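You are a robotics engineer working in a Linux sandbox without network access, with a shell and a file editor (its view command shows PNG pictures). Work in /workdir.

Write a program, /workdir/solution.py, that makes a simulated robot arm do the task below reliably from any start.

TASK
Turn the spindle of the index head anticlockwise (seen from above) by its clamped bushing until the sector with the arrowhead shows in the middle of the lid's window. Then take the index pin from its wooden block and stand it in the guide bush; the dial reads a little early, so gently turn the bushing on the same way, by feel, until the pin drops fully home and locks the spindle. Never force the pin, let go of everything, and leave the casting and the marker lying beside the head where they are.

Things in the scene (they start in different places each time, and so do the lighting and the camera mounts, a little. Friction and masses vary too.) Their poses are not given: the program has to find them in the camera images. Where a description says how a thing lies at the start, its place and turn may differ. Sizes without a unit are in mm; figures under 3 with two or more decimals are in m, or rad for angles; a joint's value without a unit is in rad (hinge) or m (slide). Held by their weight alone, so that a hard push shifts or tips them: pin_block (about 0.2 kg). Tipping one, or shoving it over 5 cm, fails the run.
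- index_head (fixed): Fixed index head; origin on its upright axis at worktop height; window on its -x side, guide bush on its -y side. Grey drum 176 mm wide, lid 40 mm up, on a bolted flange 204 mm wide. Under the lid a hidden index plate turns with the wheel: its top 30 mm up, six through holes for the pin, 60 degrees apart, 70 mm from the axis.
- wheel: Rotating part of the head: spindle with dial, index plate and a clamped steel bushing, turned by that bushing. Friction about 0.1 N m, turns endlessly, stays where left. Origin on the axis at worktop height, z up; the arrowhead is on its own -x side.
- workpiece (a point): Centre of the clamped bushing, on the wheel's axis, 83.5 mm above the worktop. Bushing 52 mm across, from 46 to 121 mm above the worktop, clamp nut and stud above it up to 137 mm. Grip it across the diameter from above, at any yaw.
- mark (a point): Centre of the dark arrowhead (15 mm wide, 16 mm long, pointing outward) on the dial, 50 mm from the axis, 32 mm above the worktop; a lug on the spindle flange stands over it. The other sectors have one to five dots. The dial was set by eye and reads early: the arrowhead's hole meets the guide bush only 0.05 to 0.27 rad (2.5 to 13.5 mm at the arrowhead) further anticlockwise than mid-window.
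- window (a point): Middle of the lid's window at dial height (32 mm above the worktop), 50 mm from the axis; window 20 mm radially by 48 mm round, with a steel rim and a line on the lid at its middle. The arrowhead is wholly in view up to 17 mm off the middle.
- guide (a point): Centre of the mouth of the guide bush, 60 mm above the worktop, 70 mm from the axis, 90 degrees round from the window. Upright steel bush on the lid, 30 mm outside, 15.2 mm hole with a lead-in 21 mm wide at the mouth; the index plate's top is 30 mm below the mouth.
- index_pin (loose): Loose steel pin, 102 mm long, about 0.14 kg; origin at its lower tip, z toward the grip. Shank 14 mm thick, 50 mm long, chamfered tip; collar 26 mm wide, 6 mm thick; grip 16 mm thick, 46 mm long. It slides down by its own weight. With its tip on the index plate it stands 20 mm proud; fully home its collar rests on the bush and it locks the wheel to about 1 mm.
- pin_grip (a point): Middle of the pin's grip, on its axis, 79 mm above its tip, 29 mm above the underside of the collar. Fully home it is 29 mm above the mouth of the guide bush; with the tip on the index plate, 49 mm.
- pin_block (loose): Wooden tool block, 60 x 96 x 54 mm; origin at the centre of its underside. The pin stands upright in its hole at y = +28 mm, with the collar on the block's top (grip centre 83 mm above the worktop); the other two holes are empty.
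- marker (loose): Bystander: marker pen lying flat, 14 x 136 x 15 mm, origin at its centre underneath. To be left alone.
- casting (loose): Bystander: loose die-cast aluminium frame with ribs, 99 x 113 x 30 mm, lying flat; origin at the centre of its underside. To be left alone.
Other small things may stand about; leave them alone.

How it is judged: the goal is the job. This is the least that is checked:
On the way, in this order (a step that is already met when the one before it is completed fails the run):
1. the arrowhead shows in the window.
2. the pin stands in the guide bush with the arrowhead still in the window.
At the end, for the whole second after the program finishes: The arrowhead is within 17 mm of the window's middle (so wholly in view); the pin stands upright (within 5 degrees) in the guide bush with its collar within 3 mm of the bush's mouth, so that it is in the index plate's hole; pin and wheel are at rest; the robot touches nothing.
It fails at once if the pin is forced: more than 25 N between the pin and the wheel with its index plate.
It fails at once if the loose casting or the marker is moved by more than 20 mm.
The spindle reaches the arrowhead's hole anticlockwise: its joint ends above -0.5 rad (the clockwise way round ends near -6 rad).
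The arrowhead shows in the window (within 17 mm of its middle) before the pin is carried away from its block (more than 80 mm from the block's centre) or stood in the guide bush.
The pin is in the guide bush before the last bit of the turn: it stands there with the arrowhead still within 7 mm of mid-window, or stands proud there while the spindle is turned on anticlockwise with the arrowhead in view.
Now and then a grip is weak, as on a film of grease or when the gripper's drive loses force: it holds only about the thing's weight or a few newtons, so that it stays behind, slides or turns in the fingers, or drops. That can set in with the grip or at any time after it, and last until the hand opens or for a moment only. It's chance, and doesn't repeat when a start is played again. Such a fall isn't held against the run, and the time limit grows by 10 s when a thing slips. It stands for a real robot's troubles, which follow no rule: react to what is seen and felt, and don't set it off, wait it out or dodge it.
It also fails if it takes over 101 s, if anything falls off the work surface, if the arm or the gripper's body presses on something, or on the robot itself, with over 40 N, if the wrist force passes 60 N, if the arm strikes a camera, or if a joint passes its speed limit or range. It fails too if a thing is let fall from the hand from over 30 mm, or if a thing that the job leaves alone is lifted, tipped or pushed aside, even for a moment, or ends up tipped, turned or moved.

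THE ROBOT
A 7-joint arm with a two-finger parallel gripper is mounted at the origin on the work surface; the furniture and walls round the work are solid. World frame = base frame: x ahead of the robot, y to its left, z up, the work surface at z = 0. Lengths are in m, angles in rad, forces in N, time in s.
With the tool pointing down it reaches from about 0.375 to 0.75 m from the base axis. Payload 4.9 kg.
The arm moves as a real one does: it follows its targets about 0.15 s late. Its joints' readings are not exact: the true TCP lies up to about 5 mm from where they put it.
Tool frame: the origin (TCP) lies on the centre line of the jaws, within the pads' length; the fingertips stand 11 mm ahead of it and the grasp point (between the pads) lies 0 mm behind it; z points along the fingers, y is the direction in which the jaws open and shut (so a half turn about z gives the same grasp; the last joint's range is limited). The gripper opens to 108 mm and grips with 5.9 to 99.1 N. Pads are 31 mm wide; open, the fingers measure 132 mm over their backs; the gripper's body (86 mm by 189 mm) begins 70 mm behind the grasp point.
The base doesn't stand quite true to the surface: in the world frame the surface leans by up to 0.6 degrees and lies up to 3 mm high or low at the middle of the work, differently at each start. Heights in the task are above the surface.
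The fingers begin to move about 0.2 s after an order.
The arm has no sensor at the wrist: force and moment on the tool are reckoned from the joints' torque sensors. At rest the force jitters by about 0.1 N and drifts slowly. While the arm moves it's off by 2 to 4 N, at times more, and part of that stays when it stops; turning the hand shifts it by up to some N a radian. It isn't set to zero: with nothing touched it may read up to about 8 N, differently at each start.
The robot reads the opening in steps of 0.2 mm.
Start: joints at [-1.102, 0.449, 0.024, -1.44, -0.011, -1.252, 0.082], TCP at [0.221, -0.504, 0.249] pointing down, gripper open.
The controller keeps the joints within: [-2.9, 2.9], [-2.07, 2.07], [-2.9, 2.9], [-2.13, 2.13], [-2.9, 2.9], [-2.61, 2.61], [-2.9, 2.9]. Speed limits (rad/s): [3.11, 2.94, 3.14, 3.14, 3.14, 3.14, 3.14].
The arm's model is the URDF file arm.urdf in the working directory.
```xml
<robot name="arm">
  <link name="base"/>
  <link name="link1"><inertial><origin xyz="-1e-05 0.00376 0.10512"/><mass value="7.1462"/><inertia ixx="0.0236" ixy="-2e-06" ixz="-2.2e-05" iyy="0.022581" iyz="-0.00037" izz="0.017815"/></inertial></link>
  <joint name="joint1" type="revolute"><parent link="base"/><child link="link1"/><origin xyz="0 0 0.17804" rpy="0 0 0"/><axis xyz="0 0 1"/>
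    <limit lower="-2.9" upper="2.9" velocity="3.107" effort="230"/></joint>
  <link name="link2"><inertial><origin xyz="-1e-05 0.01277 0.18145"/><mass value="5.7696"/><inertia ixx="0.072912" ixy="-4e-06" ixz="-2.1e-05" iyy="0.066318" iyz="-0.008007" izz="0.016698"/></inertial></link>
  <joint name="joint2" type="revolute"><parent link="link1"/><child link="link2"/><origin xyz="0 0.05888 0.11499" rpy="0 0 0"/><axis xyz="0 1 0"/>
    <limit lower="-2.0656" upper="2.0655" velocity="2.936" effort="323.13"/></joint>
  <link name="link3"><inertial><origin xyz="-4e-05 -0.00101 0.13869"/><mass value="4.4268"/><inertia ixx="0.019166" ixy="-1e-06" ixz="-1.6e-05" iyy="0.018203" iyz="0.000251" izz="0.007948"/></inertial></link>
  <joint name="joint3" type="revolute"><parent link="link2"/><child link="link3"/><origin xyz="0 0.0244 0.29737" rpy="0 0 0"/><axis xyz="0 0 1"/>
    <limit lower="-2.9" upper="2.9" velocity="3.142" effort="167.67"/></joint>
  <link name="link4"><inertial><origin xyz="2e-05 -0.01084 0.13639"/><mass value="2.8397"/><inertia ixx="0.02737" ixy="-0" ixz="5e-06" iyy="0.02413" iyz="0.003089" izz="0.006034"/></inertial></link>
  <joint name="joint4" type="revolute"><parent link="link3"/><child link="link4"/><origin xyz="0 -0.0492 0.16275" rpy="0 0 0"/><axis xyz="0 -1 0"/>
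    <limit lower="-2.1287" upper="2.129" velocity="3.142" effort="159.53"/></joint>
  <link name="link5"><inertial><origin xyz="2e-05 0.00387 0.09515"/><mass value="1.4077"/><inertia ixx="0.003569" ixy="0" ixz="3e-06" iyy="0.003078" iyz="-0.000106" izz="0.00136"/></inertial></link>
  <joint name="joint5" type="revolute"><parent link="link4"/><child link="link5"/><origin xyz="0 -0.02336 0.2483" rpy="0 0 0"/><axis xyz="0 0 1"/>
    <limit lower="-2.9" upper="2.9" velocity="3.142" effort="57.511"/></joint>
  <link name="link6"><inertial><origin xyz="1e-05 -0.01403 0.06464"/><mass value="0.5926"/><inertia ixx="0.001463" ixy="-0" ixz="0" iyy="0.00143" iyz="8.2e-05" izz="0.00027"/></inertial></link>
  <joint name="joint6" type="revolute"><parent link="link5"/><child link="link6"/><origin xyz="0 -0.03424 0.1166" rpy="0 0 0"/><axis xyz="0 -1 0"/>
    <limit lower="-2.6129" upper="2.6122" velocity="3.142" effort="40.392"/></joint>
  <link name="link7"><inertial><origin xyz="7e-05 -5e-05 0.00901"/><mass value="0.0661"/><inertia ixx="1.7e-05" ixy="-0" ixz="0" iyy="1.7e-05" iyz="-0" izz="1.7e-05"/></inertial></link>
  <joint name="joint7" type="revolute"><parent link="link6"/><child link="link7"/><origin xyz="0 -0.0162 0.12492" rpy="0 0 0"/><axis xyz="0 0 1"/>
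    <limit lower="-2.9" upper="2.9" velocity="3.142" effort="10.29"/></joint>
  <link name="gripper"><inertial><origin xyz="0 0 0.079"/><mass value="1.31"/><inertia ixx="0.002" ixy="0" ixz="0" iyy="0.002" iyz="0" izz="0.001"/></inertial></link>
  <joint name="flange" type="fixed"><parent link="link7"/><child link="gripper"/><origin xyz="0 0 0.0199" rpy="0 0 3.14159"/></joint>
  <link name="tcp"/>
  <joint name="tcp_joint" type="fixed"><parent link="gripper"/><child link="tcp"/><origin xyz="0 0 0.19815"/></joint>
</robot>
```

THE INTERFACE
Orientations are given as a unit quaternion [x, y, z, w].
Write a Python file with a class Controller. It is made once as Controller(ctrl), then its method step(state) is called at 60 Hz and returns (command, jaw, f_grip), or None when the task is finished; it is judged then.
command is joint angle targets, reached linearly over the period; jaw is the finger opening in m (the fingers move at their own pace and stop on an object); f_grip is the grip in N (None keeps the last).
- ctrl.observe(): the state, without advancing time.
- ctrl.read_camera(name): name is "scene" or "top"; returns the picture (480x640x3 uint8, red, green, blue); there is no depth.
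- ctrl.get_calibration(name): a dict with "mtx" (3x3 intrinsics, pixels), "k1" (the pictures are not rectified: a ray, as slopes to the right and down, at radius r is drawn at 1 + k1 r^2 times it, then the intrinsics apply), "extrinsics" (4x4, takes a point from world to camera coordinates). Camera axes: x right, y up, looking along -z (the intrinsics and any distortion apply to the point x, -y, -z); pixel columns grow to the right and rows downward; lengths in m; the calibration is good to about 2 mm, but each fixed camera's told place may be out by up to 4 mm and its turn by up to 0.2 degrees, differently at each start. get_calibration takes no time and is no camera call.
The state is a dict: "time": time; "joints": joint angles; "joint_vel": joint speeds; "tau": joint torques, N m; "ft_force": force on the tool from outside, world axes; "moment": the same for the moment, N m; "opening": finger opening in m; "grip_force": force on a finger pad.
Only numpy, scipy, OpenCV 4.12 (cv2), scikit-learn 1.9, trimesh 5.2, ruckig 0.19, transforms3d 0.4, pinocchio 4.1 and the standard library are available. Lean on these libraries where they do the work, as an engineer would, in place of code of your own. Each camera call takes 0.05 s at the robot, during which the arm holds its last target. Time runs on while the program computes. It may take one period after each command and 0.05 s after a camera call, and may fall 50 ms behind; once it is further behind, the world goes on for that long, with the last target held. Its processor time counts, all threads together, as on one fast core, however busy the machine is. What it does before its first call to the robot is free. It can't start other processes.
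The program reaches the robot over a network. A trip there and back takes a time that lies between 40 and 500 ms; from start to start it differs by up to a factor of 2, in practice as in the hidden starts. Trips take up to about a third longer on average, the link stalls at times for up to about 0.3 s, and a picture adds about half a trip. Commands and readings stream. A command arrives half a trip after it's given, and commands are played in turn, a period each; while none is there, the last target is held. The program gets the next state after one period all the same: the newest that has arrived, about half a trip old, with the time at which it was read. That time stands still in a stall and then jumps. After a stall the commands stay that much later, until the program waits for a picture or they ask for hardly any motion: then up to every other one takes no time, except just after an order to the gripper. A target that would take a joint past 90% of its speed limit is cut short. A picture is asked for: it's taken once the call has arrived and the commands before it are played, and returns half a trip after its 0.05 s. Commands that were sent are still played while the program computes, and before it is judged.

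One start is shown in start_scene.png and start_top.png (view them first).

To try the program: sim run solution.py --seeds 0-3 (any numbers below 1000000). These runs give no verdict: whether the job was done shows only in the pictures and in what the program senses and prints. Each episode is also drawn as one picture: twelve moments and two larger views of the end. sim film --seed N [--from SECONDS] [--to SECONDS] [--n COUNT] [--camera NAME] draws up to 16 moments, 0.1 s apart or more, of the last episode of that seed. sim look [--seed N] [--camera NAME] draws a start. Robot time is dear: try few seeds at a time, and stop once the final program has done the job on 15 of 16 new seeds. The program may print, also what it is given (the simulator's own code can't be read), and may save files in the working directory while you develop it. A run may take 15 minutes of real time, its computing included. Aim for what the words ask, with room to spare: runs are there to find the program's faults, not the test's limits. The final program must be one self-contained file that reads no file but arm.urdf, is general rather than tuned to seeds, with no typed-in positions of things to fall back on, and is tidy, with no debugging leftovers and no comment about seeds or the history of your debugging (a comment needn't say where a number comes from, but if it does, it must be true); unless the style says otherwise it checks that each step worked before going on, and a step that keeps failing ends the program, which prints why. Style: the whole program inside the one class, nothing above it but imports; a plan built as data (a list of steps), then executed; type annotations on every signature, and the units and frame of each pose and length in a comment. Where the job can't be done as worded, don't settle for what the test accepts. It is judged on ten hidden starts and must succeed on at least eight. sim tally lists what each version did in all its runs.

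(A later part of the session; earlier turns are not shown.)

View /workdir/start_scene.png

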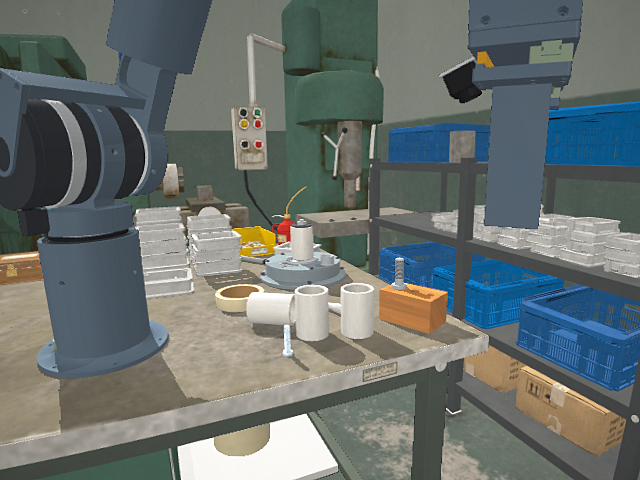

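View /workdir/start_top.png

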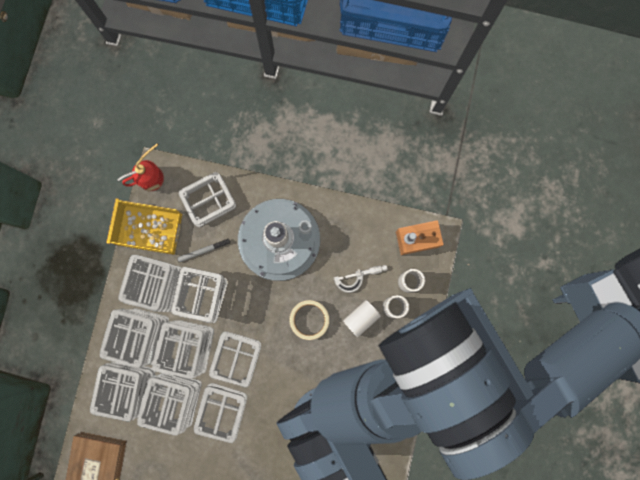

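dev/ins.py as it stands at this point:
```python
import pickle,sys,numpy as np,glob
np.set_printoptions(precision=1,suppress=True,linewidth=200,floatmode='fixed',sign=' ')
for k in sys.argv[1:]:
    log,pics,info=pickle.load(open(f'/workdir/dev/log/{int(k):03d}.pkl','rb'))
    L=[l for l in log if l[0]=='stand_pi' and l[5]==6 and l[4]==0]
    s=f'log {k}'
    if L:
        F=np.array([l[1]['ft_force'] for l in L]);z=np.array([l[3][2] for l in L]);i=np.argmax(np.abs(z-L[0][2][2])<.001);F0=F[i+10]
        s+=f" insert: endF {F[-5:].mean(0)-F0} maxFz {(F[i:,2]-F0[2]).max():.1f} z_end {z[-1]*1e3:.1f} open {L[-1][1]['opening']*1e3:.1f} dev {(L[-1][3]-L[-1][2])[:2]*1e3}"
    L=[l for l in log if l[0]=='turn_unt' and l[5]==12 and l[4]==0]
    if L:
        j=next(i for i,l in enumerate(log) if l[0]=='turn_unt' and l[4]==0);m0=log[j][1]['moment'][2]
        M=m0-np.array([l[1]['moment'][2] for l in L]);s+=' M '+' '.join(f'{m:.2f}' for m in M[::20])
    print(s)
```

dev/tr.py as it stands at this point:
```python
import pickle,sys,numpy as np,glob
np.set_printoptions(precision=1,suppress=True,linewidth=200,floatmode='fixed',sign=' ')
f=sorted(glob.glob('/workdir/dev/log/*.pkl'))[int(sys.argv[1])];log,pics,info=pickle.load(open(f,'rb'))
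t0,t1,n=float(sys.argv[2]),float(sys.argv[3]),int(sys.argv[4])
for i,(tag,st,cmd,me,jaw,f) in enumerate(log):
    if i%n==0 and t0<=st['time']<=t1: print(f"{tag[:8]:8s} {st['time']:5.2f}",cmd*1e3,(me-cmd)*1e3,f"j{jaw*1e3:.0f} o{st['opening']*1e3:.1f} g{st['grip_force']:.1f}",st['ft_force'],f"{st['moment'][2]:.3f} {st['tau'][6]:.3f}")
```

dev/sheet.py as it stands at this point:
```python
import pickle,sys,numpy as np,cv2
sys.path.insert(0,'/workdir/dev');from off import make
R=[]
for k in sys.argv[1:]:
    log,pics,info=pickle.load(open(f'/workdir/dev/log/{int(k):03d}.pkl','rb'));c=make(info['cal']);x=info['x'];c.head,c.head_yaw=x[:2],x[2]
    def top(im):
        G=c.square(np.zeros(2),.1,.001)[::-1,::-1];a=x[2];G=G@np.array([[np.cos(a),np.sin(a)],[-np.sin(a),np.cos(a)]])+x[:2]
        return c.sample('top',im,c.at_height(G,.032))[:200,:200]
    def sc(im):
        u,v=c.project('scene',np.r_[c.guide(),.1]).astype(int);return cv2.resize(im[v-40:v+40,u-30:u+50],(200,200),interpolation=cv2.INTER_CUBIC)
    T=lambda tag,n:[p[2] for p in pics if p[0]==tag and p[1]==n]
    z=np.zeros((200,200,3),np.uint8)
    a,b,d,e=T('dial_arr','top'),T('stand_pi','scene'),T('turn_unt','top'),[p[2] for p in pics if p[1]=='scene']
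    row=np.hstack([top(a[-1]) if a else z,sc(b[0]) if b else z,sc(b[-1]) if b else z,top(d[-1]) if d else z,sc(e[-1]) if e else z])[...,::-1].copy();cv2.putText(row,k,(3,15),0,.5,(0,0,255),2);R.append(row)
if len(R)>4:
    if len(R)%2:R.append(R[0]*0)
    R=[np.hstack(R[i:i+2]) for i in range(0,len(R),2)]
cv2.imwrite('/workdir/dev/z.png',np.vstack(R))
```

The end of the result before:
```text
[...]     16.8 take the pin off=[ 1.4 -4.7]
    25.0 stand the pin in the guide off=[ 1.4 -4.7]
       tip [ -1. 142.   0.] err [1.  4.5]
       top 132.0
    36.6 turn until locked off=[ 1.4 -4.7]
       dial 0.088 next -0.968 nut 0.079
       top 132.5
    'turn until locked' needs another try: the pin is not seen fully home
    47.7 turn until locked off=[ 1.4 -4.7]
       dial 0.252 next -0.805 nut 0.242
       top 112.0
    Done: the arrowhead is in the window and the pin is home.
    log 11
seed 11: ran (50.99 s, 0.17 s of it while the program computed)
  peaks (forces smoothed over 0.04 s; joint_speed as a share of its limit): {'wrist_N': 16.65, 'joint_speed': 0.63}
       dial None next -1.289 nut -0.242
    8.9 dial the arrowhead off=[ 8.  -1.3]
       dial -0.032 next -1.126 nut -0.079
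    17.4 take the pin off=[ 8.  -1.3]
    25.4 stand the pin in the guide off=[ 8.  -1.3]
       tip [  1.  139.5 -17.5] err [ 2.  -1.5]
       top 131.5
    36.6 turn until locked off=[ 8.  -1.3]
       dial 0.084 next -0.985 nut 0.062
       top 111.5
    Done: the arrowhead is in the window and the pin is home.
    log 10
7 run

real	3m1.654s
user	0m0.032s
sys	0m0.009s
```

```bash
cd /workdir; python dev/ins.py 5 6 7 8 9 10 11; python dev/tr.py 8 37 58 12 | cut -c1-170; echo; python dev/tr.py 11 38.5 44.5 6; python dev/sheet.py 5 6 7 8 9 10 11
```

View /workdir/dev/z.png

```text
log 5 insert: endF [-1.6 -0.1 -1.6] maxFz 0.3 z_end 111.6 open 15.7 dev [-0.1  0.0] M 0.03 0.02 0.00 0.11 0.08 0.16 0.06 0.05 -0.05 0.01 0.06 0.68 0.69
log 6 insert: endF [-0.1  0.4  0.7] maxFz 1.8 z_end 112.1 open 15.7 dev [-0.1 -0.0] M 0.01 0.01 0.01 0.02 0.13 0.10 0.20 0.15 0.12 0.07 0.19 0.27 0.26 0.78
log 7 insert: endF [-0.4 -0.7 -1.1] maxFz 0.4 z_end 110.7 open 15.7 dev [-0.1  0.0] M -0.07 -0.07 -0.05 -0.06 0.02 0.06 0.04 0.04 -0.16 -0.02 0.46 0.42
log 8 insert: endF [-0.9  1.0 -0.3] maxFz 1.8 z_end 112.1 open 15.7 dev [-0.1 -0.0] M -0.12 -0.13 -0.13 -0.17 -0.21 -0.05 -0.08 -0.18 -0.14 -0.15 -0.27 -0.32 -0.19 0.25 0.39 0.24
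log 9 insert: endF [ 2.1  0.0 -1.9] maxFz 1.0 z_end 110.2 open 15.7 dev [-0.1  0.0] M -0.03 -0.02 -0.01 -0.01 0.08 0.15 0.17 0.19 0.19 0.21
log 10 insert: endF [-0.1  0.7 -1.4] maxFz 0.4 z_end 112.6 open 15.7 dev [-0.1  0.0] M -0.02 -0.01 0.01 0.05 0.06 0.05 0.05 -0.03 0.09 0.49 0.50
log 11 insert: endF [ 0.7 -0.2 14.3] maxFz 14.6 z_end 115.5 open 15.7 dev [ 1.1 -0.2] M -0.09 -0.10 -0.09 -0.08 -0.02 0.04 0.06 0.29 0.10 -0.18 0.33 0.32 0.35 0.14 0.18 0.10 0.12 0.07 0.16 0.20 0.61 0.65 0.61
take_pin 37.06 [ 430.6 -191.0   83.1 -672.4] [ 0.8 -1.2 80.8 -1.9] j45 o44.9 g0.0 [-0.7 -2.3  1.4] 0.100 0.215
take_pin 37.19 [ 430.6 -191.0   83.0 -672.4] [ 0.5 -0.9 53.3 -2.7] j45 o44.9 g0.0 [-0.5 -3.9  1.4] 0.035 0.144
take_pin 37.47 [ 430.6 -191.0   83.0 -672.4] [-1.3 -0.4  4.8 -3.0] j45 o44.9 g0.0 [-0.1 -4.1 -2.1] -0.042 0.051
take_pin 37.69 [ 430.6 -191.0   83.0 -672.4] [ 0.1 -0.7  1.1 -1.8] j45 o44.9 g0.0 [ 0.6 -3.5 -0.3] -0.165 -0.065
take_pin 37.88 [ 430.6 -191.0   83.0 -672.4] [ 0.3 -0.3  0.8 -0.5] j0 o44.9 g0.0 [ 0.4 -3.4 -0.4] -0.142 -0.038
take_pin 38.01 [ 430.6 -191.0   83.0 -672.4] [ 0.2 -0.1  0.5 -0.2] j0 o44.9 g0.0 [ 0.6 -3.0 -0.2] -0.167 -0.056
take_pin 38.28 [ 430.6 -191.0   83.0 -672.4] [ 0.1 -0.0  0.1  0.0] j0 o44.9 g0.0 [-0.0 -2.7 -0.2] -0.029 0.077
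take_pin 38.41 [ 430.6 -191.0   83.0 -672.4] [ 0.0  0.0  0.0  0.0] j0 o33.8 g0.0 [ 0.2 -2.5 -0.3] -0.051 0.054
take_pin 38.69 [ 430.6 -191.0   83.0 -672.4] [-0.0 -0.1  0.0  0.1] j0 o15.7 g6.0 [-0.3 -2.9 -0.5] 0.009 0.111
take_pin 38.88 [ 430.6 -191.0   83.0 -672.4] [-0.0 -0.1  0.0  0.1] j0 o15.7 g6.0 [-0.2 -3.4 -0.5] -0.003 0.095
take_pin 39.02 [ 430.6 -191.0   83.0 -672.4] [-0.0 -0.1  0.0  0.1] j0 o15.7 g6.0 [-0.2 -3.4 -0.9] -0.001 0.099
take_pin 39.27 [ 430.6 -191.0   83.0 -672.4] [-0.0 -0.1  0.0  0.1] j0 o15.7 g7.3 [-0.4 -3.5 -0.8] -0.009 0.086
take_pin 39.48 [ 430.6 -191.0   83.0 -672.4] [-0.0 -0.1  0.0  0.1] j0 o15.7 g7.3 [-0.4 -3.3 -0.9] 0.000 0.101
take_pin 39.67 [ 430.6 -191.0   83.0 -672.4] [-0.0 -0.1  0.0  0.1] j0 o15.7 g7.3 [-0.4 -3.3 -0.9] 0.007 0.101
take_pin 39.88 [ 430.6 -191.0   83.0 -672.4] [-0.0 -0.1  0.0  0.1] j0 o15.7 g7.3 [-0.2 -3.2 -0.8] 0.010 0.099
take_pin 40.07 [ 430.6 -191.0   83.0 -672.4] [-0.0 -0.1  0.0  0.1] j0 o15.7 g7.3 [-0.5 -3.3 -0.8] 0.011 0.112
take_pin 40.26 [ 430.6 -191.0   83.0 -672.4] [-0.0 -0.1  0.0  0.1] j0 o15.7 g7.3 [-0.3 -3.3 -0.7] 0.013 0.105
take_pin 40.48 [ 430.6 -191.0   83.0 -672.4] [-0.0 -0.1  0.0  0.1] j45 o15.7 g7.3 [-0.5 -3.4 -0.7] 0.018 0.110
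take_pin 40.61 [ 430.6 -191.0   83.0 -672.4] [-0.0 -0.1  0.0  0.1] j45 o15.7 g7.3 [-0.3 -3.4 -0.6] 0.010 0.101
take_pin 40.89 [ 430.6 -191.0   83.0 -672.4] [-0.0 -0.1  0.0  0.1] j45 o20.2 g0.0 [-0.3 -3.2 -0.1] 0.031 0.124
take_pin 41.08 [ 430.6 -191.0   83.3 -672.4] [-0.0 -0.1 -0.3  0.1] j45 o42.4 g0.0 [-0.4 -3.0 -0.2] 0.022 0.122
take_pin 41.27 [ 430.6 -191.0  102.9 -672.4] [ -0.0  -0.1 -19.9   0.1] j45 o44.9 g0.0 [ 0.0 -3.3 -0.2] 0.014 0.113
take_pin 41.49 [ 430.6 -191.0  149.8 -672.4] [ -0.1  -0.0 -66.8   0.1] j45 o44.9 g0.0 [-0.1 -3.1 -0.5] 0.006 0.071
take_pin 41.66 [ 430.6 -191.0  178.2 -672.4] [ -1.6   0.3 -86.8   0.5] j45 o44.9 g0.0 [-0.2 -2.6 -3.1] -0.035 -0.148
take_pin 41.83 [ 430.4 -192.1  180.2 -673.9] [ -0.4   1.1 -57.3   2.2] j45 o44.9 g0.0 [-0.8 -2.0 -0.8] 0.111 0.001
take_pin 42.08 [ 422.5 -229.5  187.1 -725.1] [  8.4  38.2 -21.2  53.5] j45 o44.9 g0.0 [-1.0 -3.0  0.4] 0.171 0.073
take_pin 42.27 [ 383.0 -329.2  206.4 -864.7] [ 47.9 138.1 -27.3 193.1] j45 o44.9 g0.0 [-0.2 -2.2 -0.8] 0.072 -0.037
take_pin 42.48 [  300.1  -439.7   231.1 -1036.4] [127.0 229.7 -47.2 339.8] j45 o44.9 g0.0 [-1.1 -0.1 -0.9] 0.328 0.200
take_pin 42.67 [  234.5  -494.3   246.1 -1138.4] [175.0 223.2 -50.7 358.2] j45 o44.9 g0.0 [ 1.4  1.4 -0.3] 0.007 -0.138
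take_pin 42.86 [  220.6  -503.6   249.0 -1158.0] [136.9 131.4 -33.3 231.5] j45 o44.9 g0.0 [ 0.4 -2.8 -1.8] -0.000 -0.115
take_pin 44.19 [  235.2  -493.8   245.9 -1137.4] [-14.5  -9.7   3.0 -20.5] j45 o44.9 g0.0 [ 0.2 -2.4 -1.1] -0.290 -0.398
take_pin 44.40 [  301.7  -438.2   230.8 -1034.2] [ -81.1  -65.3   18.2 -123.8] j45 o44.9 g0.0 [ 0.5 -2.4 -1.0] -0.336 -0.414
take_pin 44.58 [ 384.6 -327.1  206.1 -862.4] [-157.2 -172.2   40.9 -287.2] j45 o44.9 g0.0 [-2.6 -3.5  0.9] -0.088 0.045
take_pin 44.78 [ 423.5 -227.7  187.0 -724.1] [-147.9 -234.8   49.0 -354.9] j45 o44.9 g0.0 [-2.2 -4.9  0.5] -0.078 0.051
take_pin 44.92 [ 431.3 -190.9  180.2 -673.8] [-100.4 -215.7   41.9 -309.8] j45 o44.9 g0.0 [ 0.1 -3.9 -0.1] -0.142 -0.012
take_pin 45.19 [ 431.5 -189.8  178.1 -672.4] [-15.3 -65.0  14.1 -85.2] j45 o44.9 g0.0 [ 0.0 -1.1 -0.0] 0.149 0.246
take_pin 45.39 [ 431.5 -189.8  149.5 -672.4] [-0.8 -7.7 32.6 -5.9] j45 o44.9 g0.0 [-0.4 -1.5 -0.0] 0.085 0.167
take_pin 45.57 [ 431.5 -189.8  102.6 -672.4] [ 0.5 -0.8 77.2  0.9] j45 o44.9 g0.0 [-0.8 -3.7 -0.1] 0.096 0.197
take_pin 45.79 [ 431.5 -189.8   83.3 -672.4] [ 0.5 -1.1 79.3 -1.9] j45 o44.9 g0.0 [-0.0 -3.8  0.1] -0.070 0.034
take_pin 46.00 [ 431.5 -189.8   83.0 -672.4] [ 0.2 -0.9 37.2 -2.9] j45 o44.9 g0.0 [-0.8 -3.5 -0.1] 0.138 0.250
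take_pin 46.17 [ 431.5 -189.8   83.0 -672.4] [-1.3 -0.4  7.7 -3.1] j45 o44.9 g0.0 [ 0.1 -1.9 -0.1] -0.039 0.061
take_pin 46.38 [ 431.5 -189.8   83.0 -672.4] [-0.2 -0.7  0.6 -2.0] j45 o44.9 g0.0 [-0.7 -3.2  0.3] 0.090 0.196
take_pin 46.59 [ 431.5 -189.8   83.0 -672.4] [ 0.2 -0.2  0.4 -0.5] j0 o44.9 g0.0 [-0.1 -3.5 -0.4] 0.011 0.109
take_pin 46.77 [ 431.5 -189.8   83.0 -672.4] [ 0.2 -0.1  0.4 -0.1] j0 o44.9 g0.0 [-0.4 -3.6 -0.5] 0.059 0.164
take_pin 46.97 [ 431.5 -189.8   83.0 -672.4] [ 0.2 -0.0  0.4  0.0] j0 o44.9 g0.0 [-0.4 -3.4 -0.6] 0.025 0.135
take_pin 47.15 [ 431.5 -189.8   83.0 -672.4] [ 0.1 -0.0  0.2  0.0] j0 o27.5 g0.0 [-0.4 -3.4 -0.6] 0.030 0.145
take_pin 47.40 [ 431.5 -189.8   83.0 -672.4] [-0.0 -0.1  0.1  0.1] j0 o15.7 g6.0 [-0.5 -3.1  0.4] 0.041 0.132
take_pin 47.54 [ 431.5 -189.8   83.0 -672.4] [-0.0 -0.1  0.0  0.1] j0 o15.7 g6.0 [-0.0 -2.5  0.3] 0.026 0.134
take_pin 47.76 [ 431.5 -189.8   83.0 -672.4] [-0.0 -0.1  0.0  0.1] j0 o15.7 g6.0 [-0.2 -2.7  0.3] 0.019 0.117
take_pin 47.95 [ 431.5 -189.8   83.0 -672.4] [-0.0 -0.1  0.0  0.1] j0 o15.7 g6.1 [ 0.0 -2.7  0.3] 0.029 0.131
take_pin 48.15 [ 431.5 -189.8   83.0 -672.4] [-0.0 -0.1  0.0  0.1] j0 o15.7 g6.1 [-0.1 -2.5  0.3] 0.019 0.125
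take_pin 48.40 [ 431.5 -189.8   83.0 -672.4] [-0.0 -0.1  0.0  0.1] j0 o15.7 g6.1 [-0.2 -2.6  0.1] 0.025 0.126
take_pin 48.59 [ 431.5 -189.8   83.0 -672.4] [-0.0 -0.1  0.0  0.1] j0 o15.7 g6.1 [-0.2 -2.9  0.2] 0.039 0.144
take_pin 48.80 [ 431.5 -189.8   83.0 -672.4] [-0.0 -0.1  0.0  0.1] j0 o15.7 g6.1 [-0.1 -2.6  0.2] 0.039 0.132
take_pin 49.00 [ 431.5 -189.8   83.0 -672.4] [-0.0 -0.1  0.0  0.1] j45 o15.7 g6.1 [-0.2 -2.7  0.2] 0.043 0.142
take_pin 49.18 [ 431.5 -189.8   83.0 -672.4] [-0.0 -0.1  0.0  0.1] j45 o15.7 g6.1 [-0.3 -2.7  0.2] 0.042 0.149
take_pin 49.40 [ 431.5 -189.8   83.0 -672.4] [-0.0 -0.1  0.0  0.1] j45 o15.7 g6.1 [-0.2 -2.6  0.2] 0.054 0.154
take_pin 49.59 [ 431.5 -189.8   83.0 -672.4] [-0.0 -0.1  0.0  0.1] j45 o23.0 g0.0 [-0.4 -2.8 -0.4] 0.079 0.169
take_pin 49.77 [ 431.5 -189.8   84.2 -672.4] [-0.0 -0.1 -1.2  0.1] j45 o43.2 g0.0 [-0.6 -2.8 -0.3] 0.082 0.184
take_pin 49.99 [ 431.5 -189.8  109.8 -672.4] [ -0.0  -0.1 -26.8   0.1] j45 o44.9 g0.0 [-0.7 -2.7 -0.2] 0.089 0.196
take_pin 50.19 [ 431.5 -189.8  157.0 -672.4] [ -0.0  -0.1 -74.0   0.1] j45 o44.9 g0.0 [-0.3 -2.7 -0.3] 0.108 0.182
take_pin 50.40 [ 431.5 -189.8  179.4 -672.4] [ -1.5   0.2 -83.3   0.4] j45 o44.9 g0.0 [-0.4 -1.5 -1.9] 0.024 -0.073
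take_pin 50.59 [ 431.0 -192.9  180.6 -676.6] [  0.3   2.9 -43.8   4.7] j45 o44.9 g0.0 [-0.3 -1.4 -1.0] 0.041 -0.058
take_pin 50.80 [ 419.9 -240.9  189.4 -742.1] [ 12.5  50.5 -15.7  70.4] j45 o44.9 g0.0 [-1.5 -3.6  0.6] 0.304 0.209
take_pin 50.94 [ 372.4 -348.5  210.5 -893.5] [ 59.2 158.6 -31.5 221.7] j45 o44.9 g0.0 [-0.9 -1.8 -1.9] 0.165 0.058
take_pin 51.19 [  286.9  -452.4   234.4 -1058.8] [141.4 245.3 -50.9 364.7] j45 o44.9 g0.0 [-0.1  0.1 -0.4] 0.086 -0.049
take_pin 51.34 [  229.0  -498.0   247.2 -1146.2] [186.3 241.6 -54.4 385.4] j45 o44.9 g0.0 [ 0.7  1.0 -0.8] 0.084 -0.054
take_pin 52.73 [  220.7  -503.5   249.0 -1157.9] [ 0.2  0.1 -0.1  0.5] j45 o44.9 g0.0 [-0.2 -2.3 -0.4] -0.214 -0.328
take_pin 52.85 [  242.8  -488.5   244.3 -1126.6] [-22.1 -15.1   4.6 -31.2] j45 o44.9 g0.0 [-0.5 -2.7 -0.2] -0.216 -0.321
take_pin 53.08 [  316.7  -423.0   227.1 -1008.8] [ -96.1  -80.6   21.8 -149.2] j45 o44.9 g0.0 [-0.5 -2.7 -0.4] -0.203 -0.296
take_pin 53.32 [ 395.3 -307.2  202.2 -834.8] [-163.1 -188.8   43.9 -308.5] j45 o44.9 g0.0 [-1.4 -3.4  0.7] -0.296 -0.164
take_pin 53.52 [ 427.1 -216.7  185.1 -710.0] [-138.7 -234.6   48.5 -348.3] j45 o44.9 g0.0 [-1.7 -3.8  0.1] -0.069 0.079
take_pin 53.71 [ 432.5 -189.2  180.0 -672.7] [ -66.7 -171.1   32.5 -239.0] j45 o44.9 g0.0 [ 0.9 -3.8 -1.1] -0.117 -0.010
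take_pin 53.92 [ 432.6 -189.0  176.1 -672.4] [-12.1 -55.0  14.7 -70.8] j45 o44.9 g0.0 [ 0.2 -0.7 -0.4] 0.144 0.237
take_pin 54.00 [ 432.6 -189.0  141.6 -672.4] [ -5.1 -28.7  44.5 -34.5] j45 o44.9 g0.0 [ 0.8 -1.1 -0.2] -0.058 0.026
take_pin 54.31 [ 432.6 -189.0   96.7 -672.4] [ 0.3 -0.9 83.3  0.2] j45 o44.9 g0.0 [-0.9 -2.1  1.7] 0.163 0.270
take_pin 54.50 [ 432.6 -189.0   83.0 -672.4] [-0.0 -1.0 96.1 -1.6] j45 o44.9 g0.0 [-1.0 -2.0  2.8] 0.197 0.304
take_pin 54.73 [ 432.6 -189.0   83.0 -672.4] [ 0.7 -0.8 74.5 -2.3] j45 o44.9 g0.0 [ 0.4 -3.0  0.2] -0.112 -0.007
take_pin 54.84 [ 432.6 -189.0   83.0 -672.4] [ 0.4 -0.6 48.8 -2.5] j45 o44.9 g0.0 [-0.5 -1.4  0.1] 0.078 0.187
take_pin 55.09 [ 432.6 -189.0   83.0 -672.4] [-1.5 -0.0  4.4 -2.7] j45 o44.9 g0.0 [-0.3 -3.5 -1.5] -0.005 0.092
take_pin 55.28 [ 432.6 -189.0   83.0 -672.4] [-0.1 -0.2  0.4 -1.1] j45 o44.9 g0.0 [-0.2 -3.4 -0.2] 0.039 0.137
take_pin 55.50 [ 432.6 -189.0   83.0 -672.4] [ 0.2 -0.1  0.3 -0.2] j0 o44.9 g0.0 [-0.3 -2.9 -0.1] 0.044 0.150
take_pin 55.71 [ 432.6 -189.0   83.0 -672.4] [ 0.1 -0.0  0.3 -0.1] j0 o44.9 g0.0 [-0.5 -3.0 -0.3] 0.037 0.146
take_pin 55.92 [ 432.6 -189.0   83.0 -672.4] [ 0.1 -0.0  0.3 -0.0] j0 o42.8 g0.0 [-0.5 -3.0 -0.2] 0.065 0.175
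take_pin 56.12 [ 432.6 -189.0   83.0 -672.4] [ 0.1 -0.0  0.3  0.0] j0 o18.7 g1.0 [-0.9 -3.6  0.3] 0.062 0.167
take_pin 56.32 [ 432.6 -189.0   83.0 -672.4] [ 0.0 -0.1  0.2  0.1] j0 o15.7 g6.0 [-1.1 -3.6  0.9] 0.137 0.246
take_pin 56.52 [ 432.6 -189.0   83.0 -672.4] [ 0.0 -0.1  0.2  0.1] j0 o15.7 g6.0 [-1.2 -4.1  2.9] 0.142 0.247
take_pin 56.71 [ 432.6 -189.0   83.0 -672.4] [-0.0 -0.2  0.1  0.1] j0 o15.7 g6.0 [-1.0 -4.4  3.5] 0.122 0.217
take_pin 56.88 [ 432.6 -189.0   85.2 -672.4] [ 0.0 -0.2 -2.0  0.1] j0 o15.5 g25.0 [-0.9 -4.1  4.8] 0.100 0.191
take_pin 57.12 [ 432.6 -189.0  100.0 -672.4] [ -0.0  -0.2 -16.9   0.1] j0 o15.5 g25.0 [-0.9 -4.0  6.1] 0.107 0.202
take_pin 57.27 [ 432.6 -189.0  120.0 -672.4] [ -0.0  -0.2 -36.9   0.1] j0 o15.5 g25.0 [-0.8 -4.1  5.7] 0.111 0.193
take_pin 57.52 [ 432.6 -189.0  140.0 -672.4] [ -1.1   0.1 -48.4   0.4] j0 o15.5 g25.0 [-1.0 -2.3 -1.8] 0.159 0.054
take_pin 57.73 [ 432.6 -189.0  160.0 -672.4] [  0.0  -0.1 -49.6   0.1] j0 o15.5 g25.0 [-0.3 -3.0 -2.8] 0.035 -0.078
take_pin 57.90 [ 432.6 -189.0  176.5 -672.4] [  0.0  -0.0 -49.9   0.1] j0 o15.5 g25.0 [-0.1 -2.4 -2.5] 0.041 -0.058

turn_unt 38.54 [  487.9   -47.9   197.7 -1779.3] [-139.0 -349.5   31.5  410.2] j78 o77.4 g0.0 [ 0.6  0.8  2.2] -0.320 -0.142
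turn_unt 38.63 [  483.1    10.4   192.5 -1853.0] [ -94.6 -360.9   31.8  422.2] j78 o77.8 g0.0 [ 1.3  2.4  1.6] -0.517 -0.349
turn_unt 38.72 [  473.1    53.4   187.4 -1917.5] [ -53.5 -357.3   32.4  429.3] j78 o78.0 g0.0 [ 1.8  1.4  2.1] -0.344 -0.182
turn_unt 38.82 [  462.3    78.5   182.3 -1958.0] [ -12.9 -323.1   32.1  399.7] j78 o78.0 g0.0 [ 1.0  4.0  1.0] -0.599 -0.423
turn_unt 38.85 [  456.4    87.9   179.7 -1974.1] [   1.1 -312.2   32.9  392.3] j78 o78.0 g0.0 [ 1.4  2.8  2.3] -0.462 -0.292
turn_unt 38.95 [  456.0    89.0   180.0 -1975.8] [  20.2 -250.8   27.3  323.3] j78 o78.0 g0.0 [ 2.1  3.6  0.9] -0.565 -0.395
turn_unt 39.13 [  456.0    89.0   178.8 -1975.8] [  32.3 -135.2   18.8  193.5] j78 o78.0 g0.0 [ 2.0  3.2  2.3] -0.419 -0.276
turn_unt 39.25 [  456.0    89.0   170.9 -1975.8] [ 26.0 -70.6  20.7 116.1] j78 o78.0 g0.0 [ 1.0  5.6  1.1] -0.417 -0.345
turn_unt 39.29 [  456.0    89.0   153.6 -1975.8] [ 21.9 -52.2  35.8  92.3] j78 o78.0 g0.0 [ 1.4  6.2  1.5] -0.533 -0.488
turn_unt 39.39 [  456.0    89.0   131.9 -1975.8] [ 11.1 -20.3  52.5  47.7] j78 o78.0 g0.0 [ 1.9  6.5  1.8] -0.726 -0.706
turn_unt 39.52 [  456.0    89.0   112.8 -1975.8] [ 1.9 -2.5 68.0 17.6] j78 o78.0 g0.0 [ 1.0  4.0  1.5] -0.544 -0.497
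turn_unt 39.63 [  456.0    89.0   102.4 -1975.8] [ 0.8 -0.1 77.8  6.5] j78 o78.0 g0.0 [ 0.3  3.3  2.1] -0.342 -0.256
turn_unt 39.75 [  456.0    89.0   100.0 -1975.8] [ 1.4 -0.2 74.9  0.8] j78 o78.0 g0.0 [ 1.5  3.6  3.4] -0.533 -0.433
turn_unt 39.85 [  456.0    89.0   100.0 -1975.8] [ 1.3 -0.2 61.3 -1.0] j78 o78.0 g0.0 [ 1.4  3.5  2.0] -0.482 -0.384
turn_unt 39.95 [  456.0    89.0   100.0 -1975.8] [ 0.9 -0.1 41.7 -1.9] j78 o78.0 g0.0 [ 0.6  4.6  2.5] -0.433 -0.327
turn_unt 40.05 [  456.0    89.0   100.0 -1975.8] [ 0.2 -0.4 21.7 -2.2] j78 o78.0 g0.0 [ 2.5  4.1  1.9] -0.700 -0.606
turn_unt 40.13 [  456.0    89.0   100.0 -1975.8] [-0.5 -0.6  9.1 -2.3] j78 o78.0 g0.0 [ 2.8  3.3  1.9] -0.714 -0.609
turn_unt 40.23 [  456.0    89.0   100.0 -1975.8] [-0.7 -0.7  1.8 -2.1] j78 o78.0 g0.0 [ 0.7  3.8  0.9] -0.459 -0.353
turn_unt 40.32 [  456.0    89.0   100.0 -1975.8] [-0.0 -0.6  0.7 -1.9] j78 o78.0 g0.0 [ 1.5  4.0  1.9] -0.557 -0.457
turn_unt 40.42 [  456.0    89.0   100.0 -1975.8] [ 0.4 -0.4  0.6 -1.4] j78 o78.0 g0.0 [ 1.3  3.9  1.7] -0.508 -0.413
turn_unt 40.53 [  456.0    89.0   100.0 -1975.8] [ 0.3 -0.2  0.5 -0.8] j0 o78.0 g0.0 [ 1.6  3.4  1.4] -0.523 -0.415
turn_unt 40.61 [  456.0    89.0   100.0 -1975.8] [ 0.3 -0.1  0.4 -0.5] j0 o78.0 g0.0 [ 1.4  3.8  1.8] -0.534 -0.428
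turn_unt 40.75 [  456.0    89.0   100.0 -1975.8] [ 0.2  0.0  0.4 -0.2] j0 o78.0 g0.0 [ 1.3  3.8  2.4] -0.472 -0.364
turn_unt 40.85 [  456.0    89.0   100.0 -1975.8] [ 0.2  0.0  0.4 -0.1] j0 o78.0 g0.0 [ 1.0  3.8  1.9] -0.456 -0.357
turn_unt 40.91 [  456.0    89.0   100.0 -1975.8] [ 0.2  0.0  0.4 -0.0] j0 o78.0 g0.0 [ 1.0  3.9  2.1] -0.462 -0.356
turn_unt 41.05 [  456.0    89.0   100.0 -1975.8] [ 0.1  0.0  0.2 -0.0] j0 o78.0 g0.0 [ 1.0  3.8  2.2] -0.471 -0.370
turn_unt 41.13 [  456.0    89.0   100.0 -1975.8] [ 0.0  0.0  0.1 -0.0] j0 o72.7 g0.0 [ 0.8  3.6  2.3] -0.445 -0.344
turn_unt 41.20 [  456.0    89.0   100.0 -1975.8] [ 0.0  0.0  0.1 -0.0] j0 o64.7 g0.0 [ 0.8  3.6  2.2] -0.428 -0.316
turn_unt 41.35 [  456.0    89.0   100.0 -1975.8] [ 0.1 -0.0  0.0  0.1] j0 o51.8 g5.8 [ 0.7  3.4  3.7] -0.404 -0.294
turn_unt 41.44 [  456.0    89.0   100.0 -1975.8] [ 0.1 -0.0  0.0  0.1] j0 o51.8 g6.0 [ 0.6  3.2  3.4] -0.395 -0.300
turn_unt 41.54 [  456.0    89.0   100.0 -1975.8] [ 0.1 -0.0  0.0  0.1] j0 o51.8 g6.0 [ 0.8  3.2  3.3] -0.398 -0.325
turn_unt 41.62 [  456.0    89.0   100.0 -1975.8] [ 0.1 -0.0  0.0  0.1] j0 o51.8 g6.0 [ 0.8  3.4  3.2] -0.399 -0.328
turn_unt 41.75 [  456.0    89.0   100.0 -1975.8] [ 0.1 -0.0  0.0  0.1] j0 o51.8 g6.0 [ 0.6  3.4  3.1] -0.393 -0.327
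turn_unt 41.85 [  456.0    89.0   100.0 -1975.8] [ 0.1 -0.0  0.0  0.1] j0 o51.8 g6.0 [ 0.6  3.1  3.2] -0.399 -0.352
turn_unt 41.95 [  456.0    89.0   100.0 -1975.8] [ 0.1 -0.0  0.0  0.1] j0 o51.8 g6.0 [ 0.7  3.3  3.1] -0.400 -0.356
turn_unt 41.99 [  456.0    89.0   100.0 -1975.8] [ 0.1 -0.0  0.0  0.1] j0 o51.8 g6.0 [ 0.6  3.2  3.3] -0.400 -0.363
turn_unt 42.07 [  456.0    89.0   100.0 -1974.0] [ 0.1 -0.0  0.0 -1.8] j0 o51.8 g12.0 [ 0.7  3.2  3.4] -0.402 -0.374
turn_unt 42.25 [  456.0    89.0   100.0 -1967.0] [ 0.1 -0.0  0.0 -8.7] j0 o51.8 g12.0 [ 0.6  3.5  3.3] -0.403 -0.379
turn_unt 42.27 [  456.0    89.0   100.0 -1960.0] [  0.1  -0.0   0.0 -15.7] j0 o51.8 g12.0 [ 0.6  3.3  3.6] -0.409 -0.374
turn_unt 42.36 [  456.0    89.0   100.0 -1953.0] [  0.1  -0.0   0.0 -22.7] j0 o51.8 g12.0 [ 0.6  3.2  3.4] -0.413 -0.382
turn_unt 42.53 [  456.0    89.0   100.0 -1946.0] [  0.1  -0.0   0.0 -29.7] j0 o51.8 g12.0 [ 0.5  3.4  3.4] -0.415 -0.380
turn_unt 42.60 [  456.0    89.0   100.0 -1939.0] [  0.1  -0.0   0.0 -36.7] j0 o51.8 g12.0 [ 0.6  3.3  3.5] -0.410 -0.400
turn_unt 42.70 [  456.0    89.0   100.0 -1932.0] [  0.1  -0.0   0.0 -42.2] j0 o51.8 g12.0 [ 0.3  3.1  3.4] -0.435 -0.547
turn_unt 42.85 [  456.0    89.0   100.0 -1925.0] [  0.1  -0.0   0.0 -40.7] j0 o51.8 g12.0 [ 0.1  2.8  3.5] -0.399 -0.509
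turn_unt 42.94 [  456.0    89.0   100.0 -1918.0] [  0.1  -0.0   0.0 -41.6] j0 o51.8 g12.0 [ 0.4  3.0  3.8] -0.462 -0.581
turn_unt 43.04 [  456.0    89.0   100.0 -1911.0] [  0.1  -0.0   0.0 -41.5] j0 o51.8 g12.0 [ 0.6  3.3  4.7] -0.511 -0.616
turn_unt 43.13 [  456.0    89.0   100.0 -1904.0] [  0.1  -0.0   0.0 -42.1] j0 o51.8 g12.0 [ 0.8  3.6  5.7] -0.558 -0.663
turn_unt 43.20 [  456.0    89.0   100.0 -1897.0] [  0.1  -0.0   0.0 -44.4] j0 o51.8 g12.0 [ 1.1  3.4  5.4] -0.578 -0.675
turn_unt 43.33 [  456.0    89.0   100.0 -1890.0] [  0.1  -0.0   0.0 -42.0] j0 o51.8 g12.0 [ 1.7  3.5  5.0] -0.622 -0.724
turn_unt 43.42 [  456.0    89.0   100.0 -1883.0] [  0.1  -0.0   0.0 -43.2] j0 o51.8 g12.0 [ 1.2  3.4  4.7] -0.535 -0.639
turn_unt 43.50 [  456.0    89.0   100.0 -1876.0] [  0.1  -0.0   0.0 -44.3] j0 o51.8 g12.0 [ 1.3  3.6  4.5] -0.540 -0.649
turn_unt 43.65 [  456.0    89.0   100.0 -1869.0] [  0.1  -0.0   0.0 -40.8] j0 o51.8 g12.0 [ 1.8  3.6  4.1] -0.597 -0.701
turn_unt 43.75 [  456.0    89.0   100.0 -1862.0] [  0.1  -0.0   0.0 -40.8] j0 o51.8 g12.0 [ 3.1  3.8  4.0] -0.754 -0.875
turn_unt 43.85 [  456.0    89.0   100.0 -1862.5] [  0.1  -0.0   0.0 -33.3] j0 o51.8 g12.0 [ 3.4  4.0  3.8] -0.782 -0.894
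turn_unt 43.88 [  456.0    89.0   100.0 -1865.5] [  0.1  -0.0   0.0 -28.5] j0 o51.8 g12.0 [ 3.2  3.7  3.8] -0.738 -0.845
turn_unt 43.98 [  456.0    89.0   100.0 -1868.5] [  0.1  -0.0   0.0 -18.5] j0 o51.8 g12.0 [ 3.1  4.0  3.6] -0.740 -0.842
turn_unt 44.12 [  456.0    89.0   100.0 -1871.5] [ 0.1 -0.0  0.0 -5.6] j0 o51.8 g12.0 [ 3.0  4.0  4.3] -0.694 -0.796
turn_unt 44.25 [  456.0    89.0   100.0 -1874.5] [ 0.1 -0.0  0.0  6.7] j0 o51.8 g12.0 [ 3.0  3.3  4.9] -0.625 -0.723
turn_unt 44.34 [  456.0    89.0   100.0 -1877.5] [ 0.1 -0.0  0.0 13.5] j0 o51.8 g12.0 [ 2.8  3.6  4.1] -0.613 -0.709
turn_unt 44.43 [  456.0    89.0   100.0 -1880.5] [ 0.1 -0.0  0.0 16.8] j0 o51.8 g12.0 [ 2.9  3.7  5.4] -0.631 -0.524
```

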